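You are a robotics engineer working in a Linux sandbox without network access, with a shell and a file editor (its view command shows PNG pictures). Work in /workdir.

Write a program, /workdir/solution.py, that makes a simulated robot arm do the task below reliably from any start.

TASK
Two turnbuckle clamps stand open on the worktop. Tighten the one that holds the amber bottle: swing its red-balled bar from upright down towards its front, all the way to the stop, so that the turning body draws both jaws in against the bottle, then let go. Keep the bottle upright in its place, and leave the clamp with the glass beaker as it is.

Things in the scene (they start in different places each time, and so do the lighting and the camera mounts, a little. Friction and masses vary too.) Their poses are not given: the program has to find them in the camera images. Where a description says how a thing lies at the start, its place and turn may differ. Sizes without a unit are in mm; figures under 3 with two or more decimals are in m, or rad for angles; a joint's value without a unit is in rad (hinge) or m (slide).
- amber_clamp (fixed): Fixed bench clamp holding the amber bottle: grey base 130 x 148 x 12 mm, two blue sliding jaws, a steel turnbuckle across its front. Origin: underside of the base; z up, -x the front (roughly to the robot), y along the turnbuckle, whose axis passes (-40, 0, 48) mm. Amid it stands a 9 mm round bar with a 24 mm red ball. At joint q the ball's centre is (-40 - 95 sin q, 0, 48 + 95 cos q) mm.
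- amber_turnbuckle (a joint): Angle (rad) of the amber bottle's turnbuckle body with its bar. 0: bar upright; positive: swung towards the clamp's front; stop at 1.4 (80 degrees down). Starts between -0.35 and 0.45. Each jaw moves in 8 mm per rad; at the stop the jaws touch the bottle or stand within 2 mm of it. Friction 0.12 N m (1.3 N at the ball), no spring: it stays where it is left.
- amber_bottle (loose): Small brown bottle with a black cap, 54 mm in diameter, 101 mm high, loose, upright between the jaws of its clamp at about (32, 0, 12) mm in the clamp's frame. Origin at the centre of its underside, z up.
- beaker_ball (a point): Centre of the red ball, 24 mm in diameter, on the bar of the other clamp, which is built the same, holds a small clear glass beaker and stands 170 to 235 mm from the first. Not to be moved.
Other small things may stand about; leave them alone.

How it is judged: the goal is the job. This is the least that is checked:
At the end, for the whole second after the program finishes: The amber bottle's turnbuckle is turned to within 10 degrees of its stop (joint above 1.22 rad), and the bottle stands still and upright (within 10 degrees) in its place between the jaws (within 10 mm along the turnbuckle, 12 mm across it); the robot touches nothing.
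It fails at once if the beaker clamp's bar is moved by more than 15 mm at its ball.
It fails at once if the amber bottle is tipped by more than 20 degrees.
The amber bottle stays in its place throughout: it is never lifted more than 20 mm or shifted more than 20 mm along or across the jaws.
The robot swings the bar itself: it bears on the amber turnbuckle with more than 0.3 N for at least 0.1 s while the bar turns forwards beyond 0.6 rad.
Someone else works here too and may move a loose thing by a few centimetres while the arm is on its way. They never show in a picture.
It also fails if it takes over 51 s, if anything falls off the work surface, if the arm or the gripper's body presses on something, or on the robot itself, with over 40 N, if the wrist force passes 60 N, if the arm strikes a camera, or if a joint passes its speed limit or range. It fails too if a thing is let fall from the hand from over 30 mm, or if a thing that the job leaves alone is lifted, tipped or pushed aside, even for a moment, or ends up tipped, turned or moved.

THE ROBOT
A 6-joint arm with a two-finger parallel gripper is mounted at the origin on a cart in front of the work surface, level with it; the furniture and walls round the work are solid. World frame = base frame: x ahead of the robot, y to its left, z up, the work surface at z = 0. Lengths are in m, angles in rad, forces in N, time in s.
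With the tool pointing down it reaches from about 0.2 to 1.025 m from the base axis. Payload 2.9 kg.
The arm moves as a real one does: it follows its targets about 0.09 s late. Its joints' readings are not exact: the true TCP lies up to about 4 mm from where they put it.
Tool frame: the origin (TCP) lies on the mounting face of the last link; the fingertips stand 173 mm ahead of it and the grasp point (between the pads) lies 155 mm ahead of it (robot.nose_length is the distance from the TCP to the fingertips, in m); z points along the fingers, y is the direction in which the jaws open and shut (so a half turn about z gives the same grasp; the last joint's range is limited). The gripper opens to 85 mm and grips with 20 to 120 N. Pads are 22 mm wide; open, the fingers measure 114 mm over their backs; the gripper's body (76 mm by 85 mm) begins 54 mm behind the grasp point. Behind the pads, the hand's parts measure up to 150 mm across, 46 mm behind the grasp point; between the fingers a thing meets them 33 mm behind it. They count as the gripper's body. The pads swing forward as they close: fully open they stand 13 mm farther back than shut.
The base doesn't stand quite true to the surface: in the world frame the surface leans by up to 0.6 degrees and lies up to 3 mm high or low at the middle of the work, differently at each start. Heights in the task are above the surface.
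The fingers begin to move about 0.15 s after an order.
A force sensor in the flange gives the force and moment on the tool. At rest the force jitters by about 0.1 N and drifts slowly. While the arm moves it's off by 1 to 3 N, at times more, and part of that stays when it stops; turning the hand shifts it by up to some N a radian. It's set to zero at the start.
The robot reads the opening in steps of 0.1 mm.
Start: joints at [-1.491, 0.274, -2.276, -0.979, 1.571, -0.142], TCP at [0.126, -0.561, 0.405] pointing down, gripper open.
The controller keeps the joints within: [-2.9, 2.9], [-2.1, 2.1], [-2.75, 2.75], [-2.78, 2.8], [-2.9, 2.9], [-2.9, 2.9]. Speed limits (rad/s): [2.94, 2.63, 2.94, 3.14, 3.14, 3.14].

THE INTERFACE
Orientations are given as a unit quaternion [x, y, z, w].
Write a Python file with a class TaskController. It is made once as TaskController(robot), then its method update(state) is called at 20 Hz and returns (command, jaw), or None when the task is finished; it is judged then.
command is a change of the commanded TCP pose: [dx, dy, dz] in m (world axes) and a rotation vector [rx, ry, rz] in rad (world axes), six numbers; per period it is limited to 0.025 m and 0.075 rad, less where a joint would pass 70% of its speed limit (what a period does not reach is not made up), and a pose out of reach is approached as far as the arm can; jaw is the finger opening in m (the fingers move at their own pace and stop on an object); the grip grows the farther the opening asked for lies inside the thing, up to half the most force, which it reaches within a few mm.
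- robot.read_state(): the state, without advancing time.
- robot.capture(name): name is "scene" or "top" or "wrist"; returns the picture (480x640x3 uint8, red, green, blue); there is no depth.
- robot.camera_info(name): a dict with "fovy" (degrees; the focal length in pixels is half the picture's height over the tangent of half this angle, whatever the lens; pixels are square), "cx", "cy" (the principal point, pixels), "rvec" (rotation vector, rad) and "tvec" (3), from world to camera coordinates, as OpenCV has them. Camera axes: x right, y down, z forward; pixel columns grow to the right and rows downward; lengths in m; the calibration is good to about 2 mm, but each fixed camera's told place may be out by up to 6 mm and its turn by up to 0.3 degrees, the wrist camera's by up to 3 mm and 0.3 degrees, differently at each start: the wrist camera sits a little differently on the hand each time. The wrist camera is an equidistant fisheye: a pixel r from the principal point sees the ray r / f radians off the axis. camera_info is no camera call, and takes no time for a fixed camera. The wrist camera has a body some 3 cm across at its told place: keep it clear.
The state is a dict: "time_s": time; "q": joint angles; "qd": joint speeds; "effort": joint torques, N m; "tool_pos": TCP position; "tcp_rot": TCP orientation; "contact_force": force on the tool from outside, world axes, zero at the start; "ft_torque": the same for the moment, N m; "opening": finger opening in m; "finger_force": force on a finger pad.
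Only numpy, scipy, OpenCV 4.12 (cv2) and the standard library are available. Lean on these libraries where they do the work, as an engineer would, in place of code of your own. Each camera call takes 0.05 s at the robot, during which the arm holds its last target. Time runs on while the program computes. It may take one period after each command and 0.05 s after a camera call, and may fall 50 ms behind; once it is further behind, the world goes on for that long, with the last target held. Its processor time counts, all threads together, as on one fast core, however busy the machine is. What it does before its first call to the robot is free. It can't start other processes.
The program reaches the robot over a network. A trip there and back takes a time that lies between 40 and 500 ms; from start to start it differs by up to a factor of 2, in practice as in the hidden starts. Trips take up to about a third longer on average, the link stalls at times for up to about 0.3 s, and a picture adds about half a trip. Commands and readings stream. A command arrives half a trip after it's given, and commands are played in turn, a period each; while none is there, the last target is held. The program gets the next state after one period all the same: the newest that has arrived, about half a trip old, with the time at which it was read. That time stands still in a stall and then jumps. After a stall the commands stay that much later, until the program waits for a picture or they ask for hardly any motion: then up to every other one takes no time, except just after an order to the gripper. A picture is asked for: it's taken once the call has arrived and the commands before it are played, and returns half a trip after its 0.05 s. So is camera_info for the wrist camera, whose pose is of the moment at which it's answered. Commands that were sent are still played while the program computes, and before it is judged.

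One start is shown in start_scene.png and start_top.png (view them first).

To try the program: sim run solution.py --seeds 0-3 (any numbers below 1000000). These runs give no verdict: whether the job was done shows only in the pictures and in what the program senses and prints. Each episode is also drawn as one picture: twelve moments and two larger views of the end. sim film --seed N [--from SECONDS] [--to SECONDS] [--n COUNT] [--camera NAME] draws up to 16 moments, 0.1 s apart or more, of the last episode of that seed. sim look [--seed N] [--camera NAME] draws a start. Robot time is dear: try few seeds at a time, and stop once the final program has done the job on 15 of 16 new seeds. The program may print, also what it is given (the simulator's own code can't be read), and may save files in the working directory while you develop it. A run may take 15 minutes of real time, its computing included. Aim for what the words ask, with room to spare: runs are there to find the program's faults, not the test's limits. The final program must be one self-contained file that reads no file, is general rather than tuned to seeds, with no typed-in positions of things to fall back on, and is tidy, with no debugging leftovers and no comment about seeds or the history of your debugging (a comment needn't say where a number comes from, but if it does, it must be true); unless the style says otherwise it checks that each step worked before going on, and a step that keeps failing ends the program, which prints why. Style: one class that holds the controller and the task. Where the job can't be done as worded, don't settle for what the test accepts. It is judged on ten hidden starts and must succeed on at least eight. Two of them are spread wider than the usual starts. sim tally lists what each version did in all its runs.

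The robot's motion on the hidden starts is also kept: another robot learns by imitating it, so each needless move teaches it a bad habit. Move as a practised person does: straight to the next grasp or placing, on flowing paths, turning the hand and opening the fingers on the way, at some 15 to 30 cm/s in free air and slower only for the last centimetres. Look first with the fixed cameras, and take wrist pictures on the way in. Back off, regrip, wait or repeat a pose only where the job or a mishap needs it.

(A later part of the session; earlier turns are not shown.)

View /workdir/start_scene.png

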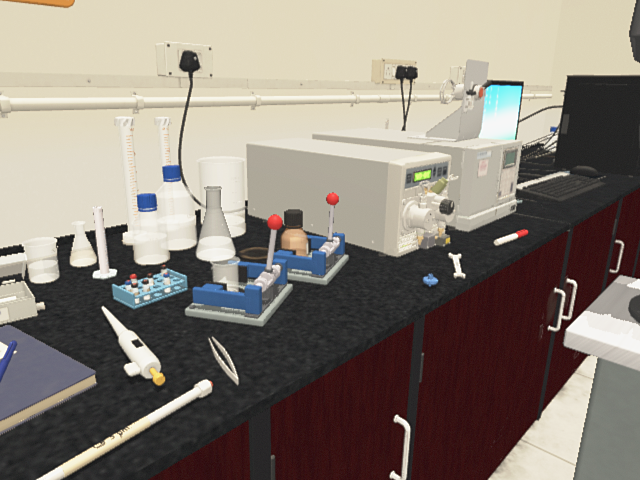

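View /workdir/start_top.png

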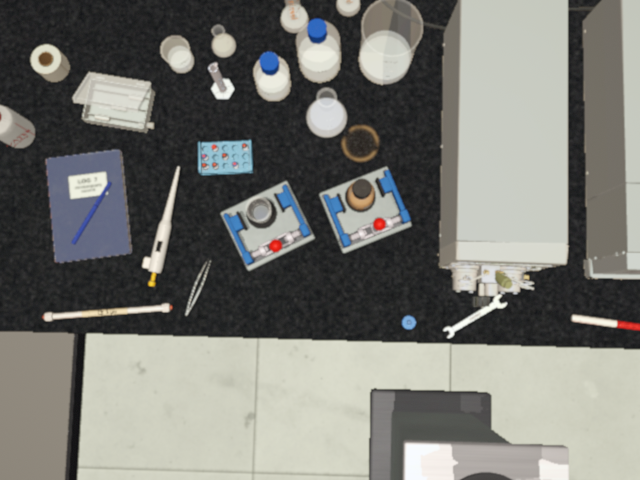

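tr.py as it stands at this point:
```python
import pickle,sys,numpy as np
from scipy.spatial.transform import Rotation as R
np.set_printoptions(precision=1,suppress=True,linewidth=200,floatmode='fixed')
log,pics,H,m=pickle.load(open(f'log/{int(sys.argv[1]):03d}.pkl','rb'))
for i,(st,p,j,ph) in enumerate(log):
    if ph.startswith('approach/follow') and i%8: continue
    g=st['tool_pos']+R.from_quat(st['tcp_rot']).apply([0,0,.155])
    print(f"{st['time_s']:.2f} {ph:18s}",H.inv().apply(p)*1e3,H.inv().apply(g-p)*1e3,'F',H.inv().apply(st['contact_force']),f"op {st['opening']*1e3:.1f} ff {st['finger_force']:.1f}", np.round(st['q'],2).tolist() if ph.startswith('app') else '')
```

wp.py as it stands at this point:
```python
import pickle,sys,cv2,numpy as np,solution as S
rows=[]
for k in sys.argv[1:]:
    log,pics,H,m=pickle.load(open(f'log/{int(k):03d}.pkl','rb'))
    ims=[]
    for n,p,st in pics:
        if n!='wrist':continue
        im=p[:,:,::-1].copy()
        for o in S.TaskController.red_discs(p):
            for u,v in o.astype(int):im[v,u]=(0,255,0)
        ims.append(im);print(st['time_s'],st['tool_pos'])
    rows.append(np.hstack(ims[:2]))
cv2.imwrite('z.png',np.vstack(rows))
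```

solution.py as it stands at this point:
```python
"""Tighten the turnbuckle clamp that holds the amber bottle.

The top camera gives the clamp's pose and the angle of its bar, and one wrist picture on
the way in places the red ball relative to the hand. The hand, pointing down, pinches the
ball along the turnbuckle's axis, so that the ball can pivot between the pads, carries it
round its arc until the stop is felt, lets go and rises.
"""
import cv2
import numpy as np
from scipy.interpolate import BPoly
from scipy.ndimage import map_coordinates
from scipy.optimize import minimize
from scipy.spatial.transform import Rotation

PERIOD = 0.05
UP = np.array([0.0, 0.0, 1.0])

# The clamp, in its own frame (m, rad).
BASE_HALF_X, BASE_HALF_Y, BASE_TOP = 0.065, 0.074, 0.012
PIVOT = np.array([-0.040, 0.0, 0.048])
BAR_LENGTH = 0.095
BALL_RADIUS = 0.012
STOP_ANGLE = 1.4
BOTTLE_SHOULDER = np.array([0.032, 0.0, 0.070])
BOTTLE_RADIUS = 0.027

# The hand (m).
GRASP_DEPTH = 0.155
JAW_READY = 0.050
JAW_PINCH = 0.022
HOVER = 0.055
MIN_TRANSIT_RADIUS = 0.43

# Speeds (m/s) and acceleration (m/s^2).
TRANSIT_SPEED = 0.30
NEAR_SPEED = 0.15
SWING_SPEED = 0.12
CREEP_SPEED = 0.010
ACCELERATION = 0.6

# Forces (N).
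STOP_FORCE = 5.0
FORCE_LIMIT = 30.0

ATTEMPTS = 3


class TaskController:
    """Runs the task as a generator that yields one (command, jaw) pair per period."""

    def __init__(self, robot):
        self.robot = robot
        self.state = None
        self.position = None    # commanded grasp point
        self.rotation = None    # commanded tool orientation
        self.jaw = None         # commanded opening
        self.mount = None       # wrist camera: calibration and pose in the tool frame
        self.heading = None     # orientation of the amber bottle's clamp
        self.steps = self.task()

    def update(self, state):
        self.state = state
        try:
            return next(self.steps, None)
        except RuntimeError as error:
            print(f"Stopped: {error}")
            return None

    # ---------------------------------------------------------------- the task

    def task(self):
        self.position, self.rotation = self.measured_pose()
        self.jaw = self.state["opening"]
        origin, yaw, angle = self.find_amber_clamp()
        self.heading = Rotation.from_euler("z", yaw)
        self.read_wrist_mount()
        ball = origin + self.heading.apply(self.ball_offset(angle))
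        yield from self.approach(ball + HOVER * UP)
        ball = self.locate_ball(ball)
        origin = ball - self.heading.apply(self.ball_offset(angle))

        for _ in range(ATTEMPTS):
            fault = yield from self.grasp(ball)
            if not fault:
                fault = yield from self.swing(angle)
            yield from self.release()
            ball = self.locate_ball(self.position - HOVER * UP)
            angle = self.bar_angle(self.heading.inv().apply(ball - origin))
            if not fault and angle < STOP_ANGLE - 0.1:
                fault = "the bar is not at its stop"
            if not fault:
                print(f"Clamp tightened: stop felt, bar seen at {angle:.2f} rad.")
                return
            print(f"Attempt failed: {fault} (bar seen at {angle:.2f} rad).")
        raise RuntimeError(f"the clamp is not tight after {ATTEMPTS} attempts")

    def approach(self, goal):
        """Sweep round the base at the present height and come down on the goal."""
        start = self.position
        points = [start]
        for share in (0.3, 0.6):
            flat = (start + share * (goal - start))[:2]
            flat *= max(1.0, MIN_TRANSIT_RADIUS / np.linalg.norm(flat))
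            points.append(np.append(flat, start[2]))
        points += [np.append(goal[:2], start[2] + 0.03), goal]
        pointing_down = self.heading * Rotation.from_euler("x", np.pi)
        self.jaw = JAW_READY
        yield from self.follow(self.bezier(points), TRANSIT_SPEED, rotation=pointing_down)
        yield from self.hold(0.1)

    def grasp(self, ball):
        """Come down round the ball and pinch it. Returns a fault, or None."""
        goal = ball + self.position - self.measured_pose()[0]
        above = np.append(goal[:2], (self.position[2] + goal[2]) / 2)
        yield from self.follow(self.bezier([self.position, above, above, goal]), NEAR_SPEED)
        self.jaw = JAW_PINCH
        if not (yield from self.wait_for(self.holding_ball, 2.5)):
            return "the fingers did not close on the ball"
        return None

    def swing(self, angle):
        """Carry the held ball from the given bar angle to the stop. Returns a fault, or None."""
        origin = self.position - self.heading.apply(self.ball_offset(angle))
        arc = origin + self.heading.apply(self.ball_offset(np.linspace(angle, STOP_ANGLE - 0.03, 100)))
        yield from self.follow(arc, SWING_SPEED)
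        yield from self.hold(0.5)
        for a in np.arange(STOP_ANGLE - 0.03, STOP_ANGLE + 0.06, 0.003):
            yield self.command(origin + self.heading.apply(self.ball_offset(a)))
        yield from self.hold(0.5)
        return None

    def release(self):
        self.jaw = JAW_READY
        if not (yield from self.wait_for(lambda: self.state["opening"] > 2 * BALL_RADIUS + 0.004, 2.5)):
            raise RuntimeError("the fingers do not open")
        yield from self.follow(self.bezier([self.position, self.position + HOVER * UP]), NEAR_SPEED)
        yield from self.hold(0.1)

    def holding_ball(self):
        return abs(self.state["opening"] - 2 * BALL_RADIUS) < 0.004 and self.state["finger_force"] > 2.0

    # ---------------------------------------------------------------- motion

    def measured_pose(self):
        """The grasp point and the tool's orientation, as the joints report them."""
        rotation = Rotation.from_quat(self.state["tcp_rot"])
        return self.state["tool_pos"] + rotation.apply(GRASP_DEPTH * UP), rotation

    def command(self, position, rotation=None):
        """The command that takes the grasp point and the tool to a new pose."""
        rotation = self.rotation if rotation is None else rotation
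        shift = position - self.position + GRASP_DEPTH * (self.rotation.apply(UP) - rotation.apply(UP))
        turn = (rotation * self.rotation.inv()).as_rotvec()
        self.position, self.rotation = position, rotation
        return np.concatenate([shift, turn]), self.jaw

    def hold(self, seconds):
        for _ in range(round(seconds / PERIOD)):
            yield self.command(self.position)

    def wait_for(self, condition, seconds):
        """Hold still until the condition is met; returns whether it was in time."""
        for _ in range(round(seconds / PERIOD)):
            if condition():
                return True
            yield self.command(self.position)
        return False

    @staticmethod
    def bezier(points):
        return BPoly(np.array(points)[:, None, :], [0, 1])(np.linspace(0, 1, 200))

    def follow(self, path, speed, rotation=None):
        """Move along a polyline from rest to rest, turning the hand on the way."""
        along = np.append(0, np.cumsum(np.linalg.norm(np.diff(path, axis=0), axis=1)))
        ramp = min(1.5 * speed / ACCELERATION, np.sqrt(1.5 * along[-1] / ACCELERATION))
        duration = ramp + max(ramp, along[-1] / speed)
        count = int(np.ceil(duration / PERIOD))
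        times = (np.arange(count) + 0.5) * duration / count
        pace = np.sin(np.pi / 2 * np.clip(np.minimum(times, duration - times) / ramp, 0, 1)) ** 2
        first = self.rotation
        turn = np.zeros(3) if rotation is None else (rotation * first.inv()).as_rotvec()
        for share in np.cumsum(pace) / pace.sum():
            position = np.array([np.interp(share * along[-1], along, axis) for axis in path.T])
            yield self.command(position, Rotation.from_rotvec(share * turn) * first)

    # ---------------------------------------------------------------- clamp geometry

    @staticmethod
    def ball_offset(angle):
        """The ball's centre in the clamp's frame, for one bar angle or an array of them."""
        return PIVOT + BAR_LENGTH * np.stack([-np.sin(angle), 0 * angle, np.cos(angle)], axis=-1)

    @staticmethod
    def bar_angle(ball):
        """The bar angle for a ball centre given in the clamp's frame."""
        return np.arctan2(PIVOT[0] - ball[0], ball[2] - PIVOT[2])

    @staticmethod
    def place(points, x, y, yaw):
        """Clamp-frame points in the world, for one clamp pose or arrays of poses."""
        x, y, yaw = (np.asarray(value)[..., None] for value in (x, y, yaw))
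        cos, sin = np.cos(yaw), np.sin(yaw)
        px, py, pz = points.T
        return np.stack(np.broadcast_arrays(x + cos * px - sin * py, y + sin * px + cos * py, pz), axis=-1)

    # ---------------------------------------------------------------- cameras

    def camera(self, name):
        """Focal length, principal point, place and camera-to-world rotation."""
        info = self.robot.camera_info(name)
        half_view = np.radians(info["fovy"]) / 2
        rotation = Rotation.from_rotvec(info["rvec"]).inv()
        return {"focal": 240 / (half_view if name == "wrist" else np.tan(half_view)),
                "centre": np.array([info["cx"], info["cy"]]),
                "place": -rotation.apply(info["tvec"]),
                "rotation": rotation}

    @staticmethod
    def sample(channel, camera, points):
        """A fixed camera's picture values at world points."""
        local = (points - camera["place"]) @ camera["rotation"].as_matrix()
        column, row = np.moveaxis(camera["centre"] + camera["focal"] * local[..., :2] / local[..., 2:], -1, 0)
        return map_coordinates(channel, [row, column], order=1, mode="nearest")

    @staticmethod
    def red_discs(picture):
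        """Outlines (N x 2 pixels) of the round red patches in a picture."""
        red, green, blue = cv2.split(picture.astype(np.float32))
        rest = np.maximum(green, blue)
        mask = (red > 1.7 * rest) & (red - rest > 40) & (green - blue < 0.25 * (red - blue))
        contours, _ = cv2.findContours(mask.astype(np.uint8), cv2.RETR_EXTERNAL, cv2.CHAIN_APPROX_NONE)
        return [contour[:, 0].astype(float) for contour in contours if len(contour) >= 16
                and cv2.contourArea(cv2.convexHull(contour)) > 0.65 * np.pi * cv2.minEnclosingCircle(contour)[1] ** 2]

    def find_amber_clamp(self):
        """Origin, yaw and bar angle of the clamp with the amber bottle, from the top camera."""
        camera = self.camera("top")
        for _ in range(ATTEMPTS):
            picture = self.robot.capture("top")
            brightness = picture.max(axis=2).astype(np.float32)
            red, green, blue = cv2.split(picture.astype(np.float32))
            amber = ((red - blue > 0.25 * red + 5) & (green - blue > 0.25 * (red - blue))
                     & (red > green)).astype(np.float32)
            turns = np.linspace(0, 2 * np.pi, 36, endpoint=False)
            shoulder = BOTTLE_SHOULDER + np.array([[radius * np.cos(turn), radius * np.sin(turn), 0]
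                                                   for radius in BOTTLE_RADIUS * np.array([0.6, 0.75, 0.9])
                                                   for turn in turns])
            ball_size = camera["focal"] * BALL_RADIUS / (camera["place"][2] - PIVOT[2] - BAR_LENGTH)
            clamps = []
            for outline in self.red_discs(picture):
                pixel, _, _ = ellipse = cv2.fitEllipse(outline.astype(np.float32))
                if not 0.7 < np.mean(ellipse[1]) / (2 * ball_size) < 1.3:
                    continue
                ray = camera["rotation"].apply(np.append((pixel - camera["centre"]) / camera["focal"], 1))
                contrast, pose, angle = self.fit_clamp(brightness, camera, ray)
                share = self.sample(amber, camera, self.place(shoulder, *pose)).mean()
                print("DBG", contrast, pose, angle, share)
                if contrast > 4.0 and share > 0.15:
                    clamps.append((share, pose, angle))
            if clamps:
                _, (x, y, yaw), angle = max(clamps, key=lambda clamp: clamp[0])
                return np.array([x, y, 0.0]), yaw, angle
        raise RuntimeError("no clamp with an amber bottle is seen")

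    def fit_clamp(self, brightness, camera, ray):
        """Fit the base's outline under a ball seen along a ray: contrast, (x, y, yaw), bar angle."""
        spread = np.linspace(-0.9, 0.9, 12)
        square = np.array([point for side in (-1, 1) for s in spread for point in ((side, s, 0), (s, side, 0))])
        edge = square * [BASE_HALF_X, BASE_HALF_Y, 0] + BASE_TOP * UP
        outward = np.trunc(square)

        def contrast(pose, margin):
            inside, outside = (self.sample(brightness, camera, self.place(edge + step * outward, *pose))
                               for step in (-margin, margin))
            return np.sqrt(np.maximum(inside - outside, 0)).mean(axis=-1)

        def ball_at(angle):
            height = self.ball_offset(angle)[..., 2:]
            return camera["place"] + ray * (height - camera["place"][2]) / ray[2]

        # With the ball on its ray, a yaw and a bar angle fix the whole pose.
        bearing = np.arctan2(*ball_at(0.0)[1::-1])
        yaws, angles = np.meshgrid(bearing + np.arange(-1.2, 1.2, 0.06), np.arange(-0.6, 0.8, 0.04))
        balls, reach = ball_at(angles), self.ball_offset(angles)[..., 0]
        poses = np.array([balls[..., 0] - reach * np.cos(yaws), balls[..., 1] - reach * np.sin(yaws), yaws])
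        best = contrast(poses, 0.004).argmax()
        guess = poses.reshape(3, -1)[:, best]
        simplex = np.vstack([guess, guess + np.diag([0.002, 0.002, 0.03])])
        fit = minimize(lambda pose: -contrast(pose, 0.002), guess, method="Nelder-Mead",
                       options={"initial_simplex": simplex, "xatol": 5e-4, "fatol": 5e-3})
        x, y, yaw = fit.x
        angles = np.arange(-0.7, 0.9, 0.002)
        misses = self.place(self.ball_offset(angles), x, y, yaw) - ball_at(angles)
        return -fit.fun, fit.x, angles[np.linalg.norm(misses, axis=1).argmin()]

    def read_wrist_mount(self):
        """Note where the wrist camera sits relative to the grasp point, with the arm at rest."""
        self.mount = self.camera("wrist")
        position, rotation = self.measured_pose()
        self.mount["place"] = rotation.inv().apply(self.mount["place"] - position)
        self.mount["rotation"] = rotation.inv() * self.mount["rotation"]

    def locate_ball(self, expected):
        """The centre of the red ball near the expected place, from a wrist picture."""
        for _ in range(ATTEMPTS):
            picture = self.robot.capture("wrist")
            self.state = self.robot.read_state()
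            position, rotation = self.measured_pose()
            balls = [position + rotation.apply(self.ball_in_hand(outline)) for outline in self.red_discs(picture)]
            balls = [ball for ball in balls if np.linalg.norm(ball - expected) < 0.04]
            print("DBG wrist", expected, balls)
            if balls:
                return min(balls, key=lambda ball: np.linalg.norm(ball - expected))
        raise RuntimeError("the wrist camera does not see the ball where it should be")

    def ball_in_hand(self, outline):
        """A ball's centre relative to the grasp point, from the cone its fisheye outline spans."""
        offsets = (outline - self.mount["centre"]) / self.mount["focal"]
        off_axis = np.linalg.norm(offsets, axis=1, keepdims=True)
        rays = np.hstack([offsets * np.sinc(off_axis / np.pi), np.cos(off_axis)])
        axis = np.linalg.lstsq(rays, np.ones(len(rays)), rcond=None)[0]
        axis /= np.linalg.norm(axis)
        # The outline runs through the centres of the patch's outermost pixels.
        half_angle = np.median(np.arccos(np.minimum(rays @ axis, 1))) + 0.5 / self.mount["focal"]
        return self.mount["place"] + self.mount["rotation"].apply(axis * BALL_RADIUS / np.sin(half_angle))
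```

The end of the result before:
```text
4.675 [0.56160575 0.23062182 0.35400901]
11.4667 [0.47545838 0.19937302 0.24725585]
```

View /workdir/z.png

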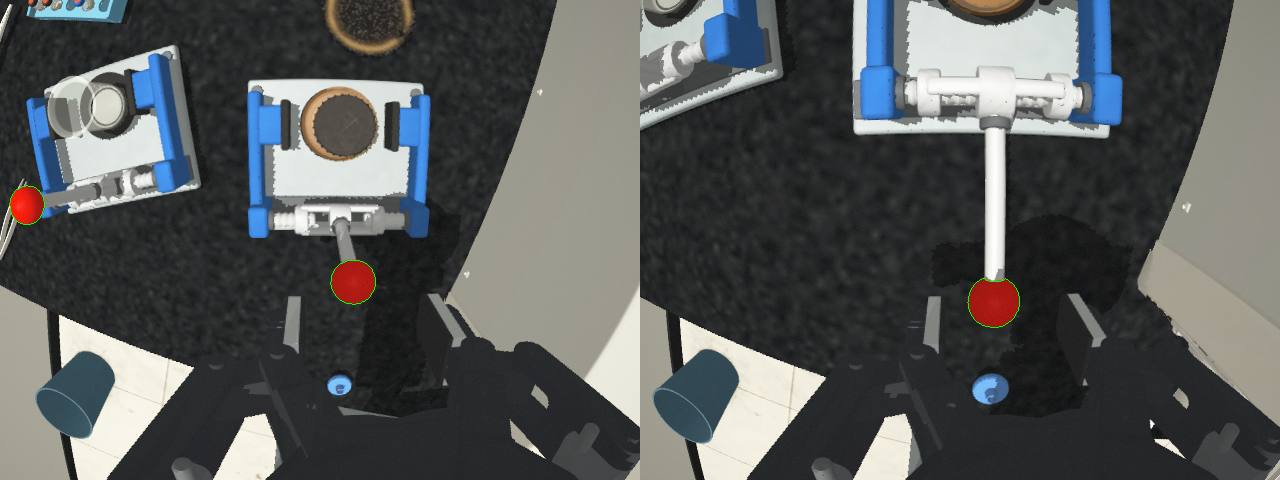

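```bash
cd /workdir; python3 - <<'E'
s=open('solution.py').read()
s=s.replace('''        half_view = np.radians(info["fovy"]) / 2
''','').replace('''240 / (half_view if name == "wrist" else np.tan(half_view))''','''240 / np.tan(np.radians(info["fovy"]) / 2)''')
open('solution.py','w').write(s)
E
cat > kin.py <<'E'
import pickle,numpy as np,glob
np.set_printoptions(precision=4,suppress=True)
from scipy.spatial.transform import Rotation as R
L=[l for f in glob.glob('log/*.pkl') for l in pickle.load(open(f,'rb'))[0]]
q=np.array([l[0]['q'] for l in L]);p=np.array([l[0]['tool_pos'] for l in L])
r=p[:,0]*np.cos(q[:,0])+p[:,1]*np.sin(q[:,0]);t=-p[:,0]*np.sin(q[:,0])+p[:,1]*np.cos(q[:,0])
print(t.mean(),t.std())
a=q[:,1];b=a-q[:,2];c=b+q[:,3]
o=np.ones_like(a);z=0*a
A=np.vstack([np.c_[np.sin(a),np.cos(a),np.sin(b),np.cos(b),o,z],np.c_[np.cos(a),-np.sin(a),np.cos(b),-np.sin(b),z,o]])
x,res,*_=np.linalg.lstsq(A,np.r_[r,p[:,2]],rcond=None);print(x,res)
l1=np.hypot(*x[:2]);l2=np.hypot(*x[2:4])
for zz in (.405,.35,.3,.22):
  out=[]
  for rr in (.3,.34,.38,.42,.46,.5):
    d=np.hypot(np.sqrt(rr**2-t.mean()**2)-x[4],zz-x[5]);out.append(np.arccos((d*d-l1*l1-l2*l2)/2/l1/l2))
  print(zz,np.array(out))
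print(np.c_[np.hypot(p[:,0],p[:,1]),p[:,2],q][::20])
# pump corners
D=pickle.load(open('data/p00.pkl','rb'))
def ray(n,uv):
    i=D[n+'_i'];Rm=R.from_rotvec(i['rvec']).as_matrix();c=-Rm.T@i['tvec'];f=240/np.tan(np.radians(i['fovy']/2))
    r=Rm.T@[(uv[0]-i['cx'])/f,(uv[1]-i['cy'])/f,1];return c,r/np.linalg.norm(r)
def tri(a,b):
    M=0;v=0
    for c,r in(ray('top',a),ray('scene',b)):P=np.eye(3)-np.outer(r,r);M=M+P;v=v+P@c
    return np.linalg.solve(M,v)
print(tri((467,254),(388,166)),tri((580,254),(432,156)),tri((450,256),(387,255)))
E
python3 kin.py
```

```text
0.08158296312351485 6.902642619191723e-05
[0.458  0.0016 0.3657 0.0012 0.2409 0.2691] [0.0003]
0.405 [2.8705 2.8132 2.738  2.6528 2.5614 2.4656]
0.35 [3.0985 2.9524 2.8413 2.735  2.63   2.5247]
0.3 [   nan 3.0936 2.9042 2.7796 2.6652 2.5542]
0.22 [   nan 3.0368 2.8864 2.7675 2.6558 2.5464]
[[ 0.5748  0.4042 -1.4913  0.2743 -2.2762 -0.9785  1.5708 -0.1423]
 [ 0.5009  0.4041 -1.353   0.1496 -2.4619 -1.0388  1.5708 -0.2068]
 [ 0.3975  0.4093 -0.7588 -0.0786 -2.6947 -1.053   1.5708 -0.1608]
 [ 0.4768  0.4102 -0.0565  0.0939 -2.5167 -1.0496  1.5708  0.0014]
 [ 0.6072  0.3542  0.2549  0.4451 -2.2337 -1.1116  1.5708 -0.0651]
 [ 0.5978  0.2749  0.2511  0.6464 -2.2874 -1.363   1.5708 -0.0692]
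 [ 0.5683  0.2702  0.2479  0.6498 -2.3708 -1.4559  1.5736 -0.0728]
 [ 0.5163  0.2014  0.2399  0.8869 -2.4914 -1.8096  1.5735 -0.0801]
 [ 0.5161  0.2007  0.2399  0.8934 -2.4915 -1.8204  1.5735 -0.0801]
 [ 0.5147  0.1952  0.2399  0.9129 -2.4914 -1.8384  1.5734 -0.0801]
 [ 0.5139  0.1923  0.2383  0.9167 -2.4914 -1.8346  1.5716 -0.0801]]
[0.4908 0.0976 0.1976] [ 0.4939 -0.0921  0.1964] [0.4944 0.0947 0.0161]
/workdir/kin.py:16: RuntimeWarning: invalid value encountered in arccos
  d=np.hypot(np.sqrt(rr**2-t.mean()**2)-x[4],zz-x[5]);out.append(np.arccos((d*d-l1*l1-l2*l2)/2/l1/l2))
```

```bash
cd /workdir; python3 - <<'E'
s=open('solution.py').read()
s=s.replace('''MIN_TRANSIT_RADIUS = 0.43
''','''
# Pointing straight down, the arm folds its elbow nearly to the limit inside this radius (m).
# Leaning the hand outwards gains reach (m/rad), until its camera nears the bottle (rad).
INNER_RADIUS = 0.48
REACH_PER_LEAN = 0.28
MAX_LEAN = 0.45
''').replace('MIN_TRANSIT_RADIUS','INNER_RADIUS')
s=s.replace('''        yield from self.approach(ball + HOVER * UP)
''','''        hand = self.hand_orientation(origin)
        yield from self.approach(ball - hand.apply(HOVER * UP), hand)
''')
s=s.replace('self.locate_ball(self.position - HOVER * UP)','self.locate_ball(self.position + hand.apply(HOVER * UP))')
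s=s.replace('''    def approach(self, goal):''','''    def hand_orientation(self, origin):
        """Jaws along the turnbuckle, leaning over the clamp if the swing ends near the robot."""
        end = origin + self.heading.apply(self.ball_offset(STOP_ANGLE))
        lean = np.clip((INNER_RADIUS - np.linalg.norm(end[:2])) / REACH_PER_LEAN, 0, MAX_LEAN)
        return self.heading * Rotation.from_euler("xy", [np.pi, lean])

    def approach(self, goal, hand):''')
s=s.replace('''        pointing_down = self.heading * Rotation.from_euler("x", np.pi)
''','').replace('rotation=pointing_down','rotation=hand')
s=s.replace('''np.append(goal[:2], (self.position[2] + goal[2]) / 2)''','''goal - self.rotation.apply(HOVER / 2 * UP)''')
s=s.replace('''        yield from self.follow(self.bezier([self.position, self.position + HOVER * UP]), NEAR_SPEED)''','''        clear = self.position - self.rotation.apply(HOVER * UP)
        yield from self.follow(self.bezier([self.position, clear]), NEAR_SPEED)''')
open('solution.py','w').write(s)
E
cat solution.py tail.py > dev.py; sim run dev.py --seeds 0,11; python3 tr.py 1|grep -v approach; python3 tr.py 2; python3 wp.py 1 2
```

```text
seed 0: ran (12.63 s)
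  peaks (forces smoothed over 0.04 s; joint_speed as a share of its limit): {'wrist_N': 33.11, 'joint_speed': 0.24}
  printed:
    DBG 10.25011157989502 [0.57507293 0.44764068 0.46045496] -0.05399999999999938 0.0
    DBG 9.91685962677002 [0.61273425 0.2468477  0.31894816] 0.1380000000000008 0.4280469
    DBG wrist [0.56234229 0.23020714 0.14209684] [array([0.55924922, 0.22817301, 0.14622739])]
    DBG wrist [0.48249479 0.20144452 0.06077643] [array([0.47383761, 0.19997232, 0.06488008])]
    Clamp tightened: stop felt, bar seen at 1.45 rad.
    log 1
seed 11: ran (12.55 s, 0.07 s of it while the program computed)
  peaks (forces smoothed over 0.04 s; joint_speed as a share of its limit): {'wrist_N': 35.45, 'joint_speed': 0.25}
  printed:
    DBG 10.014857292175293 [0.47262681 0.22275927 0.32770142] 0.11400000000000077 0.5397414
    DBG 9.339762687683105 [0.51528868 0.44834193 0.39171016] 0.362000000000001 0.0
    DBG wrist [0.42452393 0.20640628 0.14238336] [array([0.427262  , 0.203796  , 0.13575706])]
    DBG wrist [0.34778602 0.17638488 0.05021442] [array([0.3399304 , 0.17360083, 0.05523679])]
    Clamp tightened: stop felt, bar seen at 1.44 rad.
    log 1
seed 0 drawn, picture: /workdir/pics/film_9_0.png
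seed 11 drawn, picture: /workdir/pics/film_9_11.png
2 run
4.22 grasp/follow       [485.7  58.8 194.5] [-0.2  0.0  3.1] F [ 2.7  0.7 -0.2] op 50.1 ff 0.0 
4.54 grasp/follow       [485.6  58.7 193.8] [0.7 0.5 2.4] F [ 3.2  0.4 -0.3] op 50.1 ff 0.0 
4.59 grasp/follow       [485.2  58.5 192.0] [1.0 0.7 4.2] F [ 2.9  0.1 -0.1] op 50.1 ff 0.0 
4.64 grasp/follow       [484.5  58.2 188.8] [1.7 1.1 7.4] F [ 2.9  0.3 -0.0] op 50.1 ff 0.0 
4.69 grasp/follow       [483.5  57.7 184.1] [ 2.7  1.6 12.1] F [ 2.8  0.4 -0.0] op 50.1 ff 0.0 
4.74 grasp/follow       [482.2  57.0 178.2] [ 4.0  2.2 17.8] F [ 3.1  0.8 -0.5] op 50.1 ff 0.0 
4.79 grasp/follow       [480.7  56.3 171.3] [ 5.8  2.9 24.4] F [3.2 0.7 0.2] op 50.1 ff 0.0 
4.84 grasp/follow       [478.9  55.7 164.1] [ 8.0  3.5 31.0] F [3.4 0.7 0.4] op 50.1 ff 0.0 
4.89 grasp/follow       [477.0  55.3 156.9] [10.2  3.7 36.5] F [3.3 0.5 0.7] op 50.1 ff 0.0 
4.94 grasp/follow       [474.9  55.1 150.1] [11.8  3.4 40.0] F [ 3.8 -0.0  0.1] op 50.1 ff 0.0 
4.99 grasp/follow       [473.0  55.1 144.3] [12.5  2.8 40.9] F [ 3.1 -0.5  0.6] op 50.1 ff 0.0 
5.04 grasp/follow       [471.5  55.1 139.7] [12.3  2.2 39.0] F [2.5 0.1 1.2] op 50.1 ff 0.0 
5.09 grasp/follow       [470.5  55.1 136.6] [11.3  1.6 34.8] F [1.0 1.1 0.3] op 50.1 ff 0.0 
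5.14 grasp/follow       [469.9  55.1 134.8] [ 9.5  1.1 28.7] F [2.8 1.2 0.3] op 50.1 ff 0.0 
5.19 grasp/follow       [469.7  55.1 134.2] [ 7.2  0.7 21.6] F [ 3.5  1.1 -0.1] op 50.1 ff 0.0 
5.24 grasp/follow       [469.7  55.1 134.1] [ 4.6  0.6 14.4] F [ 3.6  0.0 -0.1] op 50.1 ff 0.0 
5.29 grasp/wait_for     [469.7  55.1 134.1] [2.1 0.6 8.1] F [ 2.9  0.0 -0.8] op 50.1 ff 0.0 
5.34 grasp/wait_for     [469.7  55.1 134.1] [-0.1  0.6  3.2] F [ 2.3  0.9 -0.7] op 50.1 ff 0.0 
5.39 grasp/wait_for     [469.7  55.1 134.1] [-1.2  0.6  0.1] F [ 2.7  1.3 -0.3] op 50.1 ff 0.0 
5.44 grasp/wait_for     [469.7  55.1 134.1] [-1.5  0.6 -1.3] F [ 2.5  0.7 -0.4] op 50.1 ff 0.0 
5.49 grasp/wait_for     [469.7  55.1 134.1] [-1.1  0.6 -1.3] F [ 3.0  0.2 -0.0] op 50.1 ff 0.0 
5.54 grasp/wait_for     [469.7  55.1 134.1] [-0.8  0.5 -1.2] F [3.1 0.6 0.2] op 50.1 ff 0.0 
5.59 grasp/wait_for     [469.7  55.1 134.1] [-0.8  0.5 -1.2] F [ 2.7  0.5 -0.3] op 50.1 ff 0.0 
5.64 grasp/wait_for     [469.7  55.1 134.1] [-0.8  0.5 -1.2] F [ 2.3  0.5 -0.2] op 45.3 ff 0.0 
5.69 grasp/wait_for     [469.7  55.1 134.1] [-0.8  0.5 -1.2] F [ 2.9  0.2 -0.2] op 38.0 ff 0.0 
5.74 grasp/wait_for     [469.7  55.1 134.1] [-0.8  0.4 -1.2] F [ 2.5 -0.2  0.0] op 30.5 ff 0.0 
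5.79 swing/follow       [469.6  55.1 134.1] [-0.6  1.0 -1.1] F [ 0.9 40.5 15.8] op 23.5 ff 20.1 
5.84 swing/follow       [468.7  55.1 134.0] [ 0.5  1.8 -0.9] F [ 0.7 26.4 11.7] op 22.5 ff 24.6 
5.89 swing/follow       [466.5  55.1 133.7] [ 2.7  1.8 -0.6] F [ 0.8 26.4 12.0] op 22.5 ff 24.9 
5.94 swing/follow       [462.8  55.1 133.1] [6.4 1.8 0.0] F [ 0.7 26.3 11.7] op 22.5 ff 24.9 
5.99 swing/follow       [457.9  55.1 132.0] [11.4  1.8  1.1] F [ 0.9 26.4 11.7] op 22.5 ff 24.9 
6.04 swing/follow       [452.2  55.1 130.4] [17.0  1.8  2.7] F [ 0.6 26.7 11.8] op 22.5 ff 24.9 
6.09 swing/follow       [446.6  55.1 128.5] [22.7  1.8  4.7] F [ 0.4 26.2  9.9] op 22.5 ff 24.8 
6.14 swing/follow       [441.1  55.1 126.2] [28.2  1.8  7.0] F [ 4.2 26.6  4.7] op 22.5 ff 24.7 
6.19 swing/follow       [435.7  55.1 123.5] [32.5  1.8  9.5] F [ 3.9 26.2 13.7] op 22.5 ff 25.0 
6.24 swing/follow       [430.5  55.1 120.5] [35.1  1.9 12.1] F [ 3.5 22.5 21.8] op 22.5 ff 25.1 
6.29 swing/follow       [425.6  55.1 117.2] [35.8  2.1 14.8] F [ 0.5 17.6 31.5] op 22.5 ff 25.2 
6.34 swing/follow       [420.8  55.1 113.6] [35.1  2.3 17.2] F [-0.0 11.0 28.1] op 22.5 ff 24.9 
6.39 swing/follow       [416.3  55.1 109.7] [33.3  2.2 19.1] F [-2.2 13.9 27.5] op 22.5 ff 24.9 
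6.44 swing/follow       [412.0  55.1 105.6] [31.2  2.2 21.2] F [-1.0 13.3 16.7] op 22.5 ff 24.5 
6.49 swing/follow       [408.0  55.1 101.1] [29.5  2.2 23.9] F [  9.7  14.2 -14.0] op 22.5 ff 23.8 
6.54 swing/follow       [404.3  55.1  96.5] [28.2  2.2 26.7] F [ 15.5  14.0 -20.3] op 22.5 ff 23.8 
6.59 swing/follow       [400.9  55.1  91.6] [27.2  2.2 29.2] F [ 8.7 15.0 -4.2] op 22.5 ff 24.4 
6.64 swing/follow       [397.8  55.1  86.4] [26.1  2.2 31.2] F [-6.7 15.3 20.0] op 22.5 ff 25.4 
6.69 swing/follow       [395.0  55.1  81.2] [24.3  2.2 32.7] F [-12.5  15.5  24.8] op 22.5 ff 25.8 
6.74 swing/follow       [392.6  55.1  75.7] [22.1  2.2 33.8] F [-13.0  15.2  23.6] op 22.5 ff 25.7 
6.79 swing/follow       [390.5  55.1  70.2] [19.6  2.2 34.5] F [-14.4  13.7  20.1] op 22.5 ff 25.7 
6.84 swing/follow       [389.0  55.1  65.4] [16.9  2.2 34.4] F [-15.9  14.7  19.0] op 22.5 ff 25.6 
6.89 swing/follow       [388.1  55.1  61.7] [14.1  2.2 32.8] F [-16.9  13.9  20.0] op 22.5 ff 25.6 
6.94 swing/follow       [387.6  55.1  59.6] [11.2  2.2 29.6] F [-16.8  13.5  17.7] op 22.5 ff 25.6 
6.99 swing/follow       [387.4  55.1  58.8] [ 8.4  2.2 25.0] F [-16.7  13.3  14.5] op 22.5 ff 25.5 
7.04 swing/follow       [387.4  55.1  58.7] [ 5.8  2.1 19.4] F [-18.0  14.7  13.6] op 22.5 ff 25.4 
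7.09 swing/hold         [387.4  55.1  58.7] [ 3.4  2.1 13.8] F [-13.8  13.4   9.5] op 22.5 ff 25.3 
7.14 swing/hold         [387.4  55.1  58.7] [1.5 2.1 8.4] F [-8.5 13.2  6.3] op 22.5 ff 25.2 
7.19 swing/hold         [387.4  55.1  58.7] [0.1 2.1 4.0] F [-7.3 13.9  4.5] op 22.5 ff 25.2 
7.24 swing/hold         [387.4  55.1  58.7] [-0.7  2.1  1.0] F [-5.1 14.1  3.5] op 22.5 ff 25.2 
7.29 swing/hold         [387.4  55.1  58.7] [-1.0  2.1 -0.4] F [-7.9 13.6  4.6] op 22.5 ff 25.2 
7.34 swing/hold         [387.4  55.1  58.7] [-1.0  2.1 -0.5] F [-11.9  14.0   3.6] op 22.5 ff 25.1 
7.39 swing/hold         [387.4  55.1  58.7] [-1.0  2.1 -0.5] F [-12.0  14.1   3.9] op 22.5 ff 25.1 
7.44 swing/hold         [387.4  55.1  58.7] [-1.0  2.1 -0.5] F [-12.0  13.8   3.5] op 22.5 ff 25.1 
7.49 swing/hold         [387.4  55.1  58.7] [-1.0  2.1 -0.5] F [-11.9  13.7   3.7] op 22.5 ff 25.1 
7.54 swing/hold         [387.4  55.1  58.7] [-1.0  2.1 -0.5] F [-12.2  13.8   3.7] op 22.5 ff 25.1 
7.59 swing              [387.4  55.1  58.7] [-1.0  2.1 -0.5] F [-11.9  14.1   3.8] op 22.5 ff 25.1 
7.64 swing              [387.3  55.1  58.4] [-0.9  2.1 -0.2] F [-12.0  13.8   3.6] op 22.5 ff 25.1 
7.69 swing              [387.3  55.1  58.1] [-0.8  2.1  0.1] F [-12.0  14.0   3.7] op 22.5 ff 25.1 
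7.74 swing              [387.2  55.1  57.8] [-0.8  2.1  0.4] F [-11.8  13.9   3.9] op 22.5 ff 25.1 
7.79 swing              [387.2  55.1  57.5] [-0.8  2.1  0.6] F [-12.0  13.9   3.7] op 22.5 ff 25.1 
7.84 swing              [387.1  55.1  57.3] [-0.7  2.1  0.9] F [-12.0  14.1   3.7] op 22.5 ff 25.1 
7.89 swing              [387.1  55.1  57.0] [-0.6  2.1  1.3] F [-15.4  14.0   4.0] op 22.5 ff 25.1 
7.94 swing              [387.0  55.1  56.7] [-0.4  2.1  1.7] F [-16.1  14.4   4.3] op 22.5 ff 25.1 
7.99 swing              [386.9  55.1  56.4] [-0.4  2.1  2.1] F [-15.5  14.2   4.2] op 22.5 ff 25.1 
8.04 swing              [386.9  55.1  56.1] [-0.2  2.1  2.6] F [-16.9  14.4   4.7] op 22.5 ff 25.1 
8.09 swing              [386.9  55.1  55.9] [-0.1  2.1  3.0] F [-18.7  14.4   5.1] op 22.5 ff 25.1 
8.14 swing              [386.8  55.1  55.6] [-0.0  2.1  3.3] F [-18.8  14.2   6.9] op 22.5 ff 25.1 
8.19 swing              [386.8  55.1  55.3] [-0.0  2.1  3.4] F [-20.1  14.5   8.0] op 22.5 ff 25.2 
8.24 swing              [386.7  55.1  55.0] [-0.0  2.1  3.4] F [-19.8  14.0   7.9] op 22.5 ff 25.2 
8.29 swing              [386.7  55.1  54.7] [-0.1  2.1  3.3] F [-19.6  13.6   7.9] op 22.5 ff 25.2 
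8.34 swing              [386.6  55.1  54.5] [-0.1  2.1  3.3] F [-20.1  13.4   7.7] op 22.5 ff 25.2 
8.39 swing              [386.6  55.1  54.2] [-0.2  2.1  3.2] F [-20.5  13.2   7.9] op 22.5 ff 25.2 
8.44 swing              [386.5  55.1  53.9] [-0.1  2.1  3.3] F [-20.3  13.3   7.4] op 22.5 ff 25.2 
8.49 swing              [386.5  55.1  53.6] [-0.1  2.1  3.2] F [-19.4  13.3   7.1] op 22.5 ff 25.1 
8.54 swing              [386.4  55.1  53.3] [-0.1  2.1  3.2] F [-20.1  13.2   6.7] op 22.5 ff 25.1 
8.59 swing              [386.4  55.1  53.0] [-0.2  2.1  3.2] F [-20.3  13.6   6.8] op 22.5 ff 25.1 
8.64 swing              [386.4  55.1  52.8] [-0.2  2.1  3.2] F [-20.1  13.6   6.5] op 22.5 ff 25.1 
8.69 swing              [386.3  55.1  52.5] [-0.2  2.1  3.2] F [-20.5  13.5   6.9] op 22.5 ff 25.1 
8.74 swing              [386.3  55.1  52.2] [-0.2  2.1  3.2] F [-19.7  13.5   6.1] op 22.5 ff 25.1 
8.79 swing              [386.3  55.1  51.9] [-0.2  2.1  3.2] F [-20.5  13.3   6.6] op 22.5 ff 25.1 
8.84 swing              [386.2  55.1  51.6] [-0.2  2.1  3.2] F [-20.5  13.0   6.7] op 22.5 ff 25.1 
8.89 swing              [386.2  55.1  51.3] [-0.2  2.1  3.2] F [-20.6  12.8   6.7] op 22.5 ff 25.1 
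8.94 swing              [386.1  55.1  51.1] [-0.3  2.1  3.2] F [-20.5  12.5   6.5] op 22.5 ff 25.1 
8.99 swing              [386.1  55.1  50.8] [-0.2  2.1  3.2] F [-17.8  12.2   5.2] op 22.5 ff 25.0 
9.04 swing              [386.1  55.1  50.5] [-0.2  2.1  3.2] F [-21.1  12.2   6.4] op 22.5 ff 25.0 
9.09 swing              [386.1  55.1  50.2] [-0.2  2.1  3.2] F [-20.3  12.3   6.4] op 22.5 ff 25.0 
9.14 swing/hold         [386.1  55.1  50.2] [-0.3  2.1  2.9] F [-20.4  11.9   6.6] op 22.5 ff 25.0 
9.19 swing/hold         [386.1  55.1  50.2] [-0.3  2.1  2.6] F [-20.0  11.8   6.5] op 22.5 ff 25.0 
9.24 swing/hold         [386.1  55.1  50.2] [-0.4  2.1  2.4] F [-20.6  12.1   6.4] op 22.5 ff 25.0 
9.29 swing/hold         [386.1  55.1  50.2] [-0.4  2.1  2.1] F [-20.0  12.1   5.9] op 22.5 ff 25.0 
9.34 swing/hold         [386.1  55.1  50.2] [-0.4  2.1  1.8] F [-20.3  12.3   6.1] op 22.5 ff 25.0 
9.39 swing/hold         [386.1  55.1  50.2] [-0.5  2.1  1.5] F [-18.8  12.1   5.8] op 22.5 ff 25.0 
9.44 swing/hold         [386.1  55.1  50.2] [-0.5  2.1  1.4] F [-18.5  12.2   6.0] op 22.5 ff 25.0 
9.49 swing/hold         [386.1  55.1  50.2] [-0.5  2.1  1.4] F [-18.5  12.3   5.7] op 22.5 ff 25.0 
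9.54 swing/hold         [386.1  55.1  50.2] [-0.5  2.1  1.4] F [-18.6  12.0   5.7] op 22.5 ff 25.0 
9.59 swing/hold         [386.1  55.1  50.2] [-0.5  2.1  1.4] F [-18.8  11.9   5.7] op 22.5 ff 25.0 
9.64 release/wait_for   [386.1  55.1  50.2] [-0.5  2.1  1.4] F [-18.5  12.0   5.9] op 22.5 ff 25.0 
9.69 release/wait_for   [386.1  55.1  50.2] [-0.5  2.1  1.4] F [-18.9  12.0   5.9] op 22.5 ff 25.0 
9.74 release/wait_for   [386.1  55.1  50.2] [-0.5  2.1  1.4] F [-18.2  12.0   5.7] op 22.5 ff 25.0 
9.79 release/wait_for   [386.1  55.1  50.2] [-0.5  2.1  1.4] F [-18.6  11.8   6.0] op 22.5 ff 25.0 
9.84 release/wait_for   [386.1  55.1  50.2] [-0.5  2.1  1.4] F [-18.6  12.0   5.4] op 22.5 ff 25.0 
9.89 release/wait_for   [386.1  55.1  50.2] [-0.5  2.1  1.4] F [-18.7  12.0   5.8] op 22.5 ff 25.0 
9.94 release/wait_for   [386.1  55.1  50.2] [-0.5  2.1  1.4] F [-18.7  12.1   5.9] op 22.5 ff 25.0 
9.99 release/wait_for   [386.1  55.1  50.2] [0.1 1.5 1.6] F [ 2.2  1.4 -0.3] op 27.3 ff 0.0 
10.04 release/follow     [386.1  55.1  50.3] [0.6 0.6 1.9] F [2.8 1.4 0.5] op 34.6 ff 0.0 
10.09 release/follow     [386.3  55.1  51.0] [0.4 0.4 1.3] F [3.1 0.9 0.9] op 42.0 ff 0.0 
10.14 release/follow     [386.9  55.1  52.7] [-0.2  0.3 -0.5] F [2.9 1.3 0.5] op 49.0 ff 0.0 
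10.19 release/follow     [387.9  55.1  55.8] [-1.2  0.3 -3.7] F [3.2 0.9 0.2] op 49.9 ff 0.0 
10.24 release/follow     [389.4  55.1  60.4] [-3.0  0.2 -8.5] F [3.2 1.1 0.7] op 50.1 ff 0.0 
10.29 release/follow     [391.4  55.1  66.2] [ -5.2  -0.1 -14.7] F [3.3 0.5 0.5] op 50.1 ff 0.0 
10.34 release/follow     [393.6  55.1  72.8] [ -7.4  -0.1 -21.4] F [3.1 1.0 0.4] op 50.1 ff 0.0 
10.39 release/follow     [395.9  55.1  79.8] [-10.1  -0.1 -28.6] F [4.2 0.7 0.3] op 50.1 ff 0.0 
10.44 release/follow     [398.1  55.1  86.4] [-14.7   0.1 -36.1] F [ 2.8  1.3 -0.4] op 50.1 ff 0.0 
10.49 release/follow     [400.0  55.1  92.2] [-18.3   0.2 -41.0] F [ 2.8  1.0 -1.5] op 50.1 ff 0.0 
10.54 release/follow     [401.6  55.1  96.8] [-19.3   0.1 -42.2] F [ 3.4 -0.3 -2.6] op 50.1 ff 0.0 
10.59 release/follow     [402.6  55.1  99.9] [-18.3   0.0 -39.7] F [ 2.7 -0.2 -1.2] op 50.1 ff 0.0 
10.64 release/follow     [403.2  55.1 101.7] [-15.9  -0.1 -34.3] F [ 2.1  0.8 -0.2] op 50.1 ff 0.0 
10.69 release/follow     [403.4  55.1 102.3] [-12.5  -0.4 -27.0] F [3.1 1.1 0.0] op 50.1 ff 0.0 
10.74 release/follow     [403.4  55.1 102.4] [ -8.9  -0.6 -19.2] F [ 3.1  0.4 -0.9] op 50.1 ff 0.0 
10.79 release/hold       [403.4  55.1 102.4] [ -5.6  -0.8 -12.1] F [ 2.5  0.7 -0.6] op 50.1 ff 0.0 
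10.84 release/hold       [403.4  55.1 102.4] [-2.9 -0.9 -6.5] F [ 2.9  0.7 -0.5] op 50.1 ff 0.0 
10.89                    [403.4  55.1 102.4] [-1.1 -1.0 -2.7] F [2.3 0.3 0.0] op 50.1 ff 0.0 
4.4917 [0.48706897 0.22832156 0.34346739]
11.175 [0.40999639 0.19631058 0.24839505]
Traceback (most recent call last):
  File "/workdir/tr.py", line 4, in <module>
    log,pics,H,m=pickle.load(open(f'log/{int(sys.argv[1]):03d}.pkl','rb'))
                             ~~~~^^^^^^^^^^^^^^^^^^^^^^^^^^^^^^^^^^^^^^^^
FileNotFoundError: [Errno 2] No such file or directory: 'log/002.pkl'
Traceback (most recent call last):
  File "/workdir/wp.py", line 4, in <module>
    log,pics,H,m=pickle.load(open(f'log/{int(k):03d}.pkl','rb'))
                             ~~~~^^^^^^^^^^^^^^^^^^^^^^^^^^^^^^
FileNotFoundError: [Errno 2] No such file or directory: 'log/002.pkl'
```

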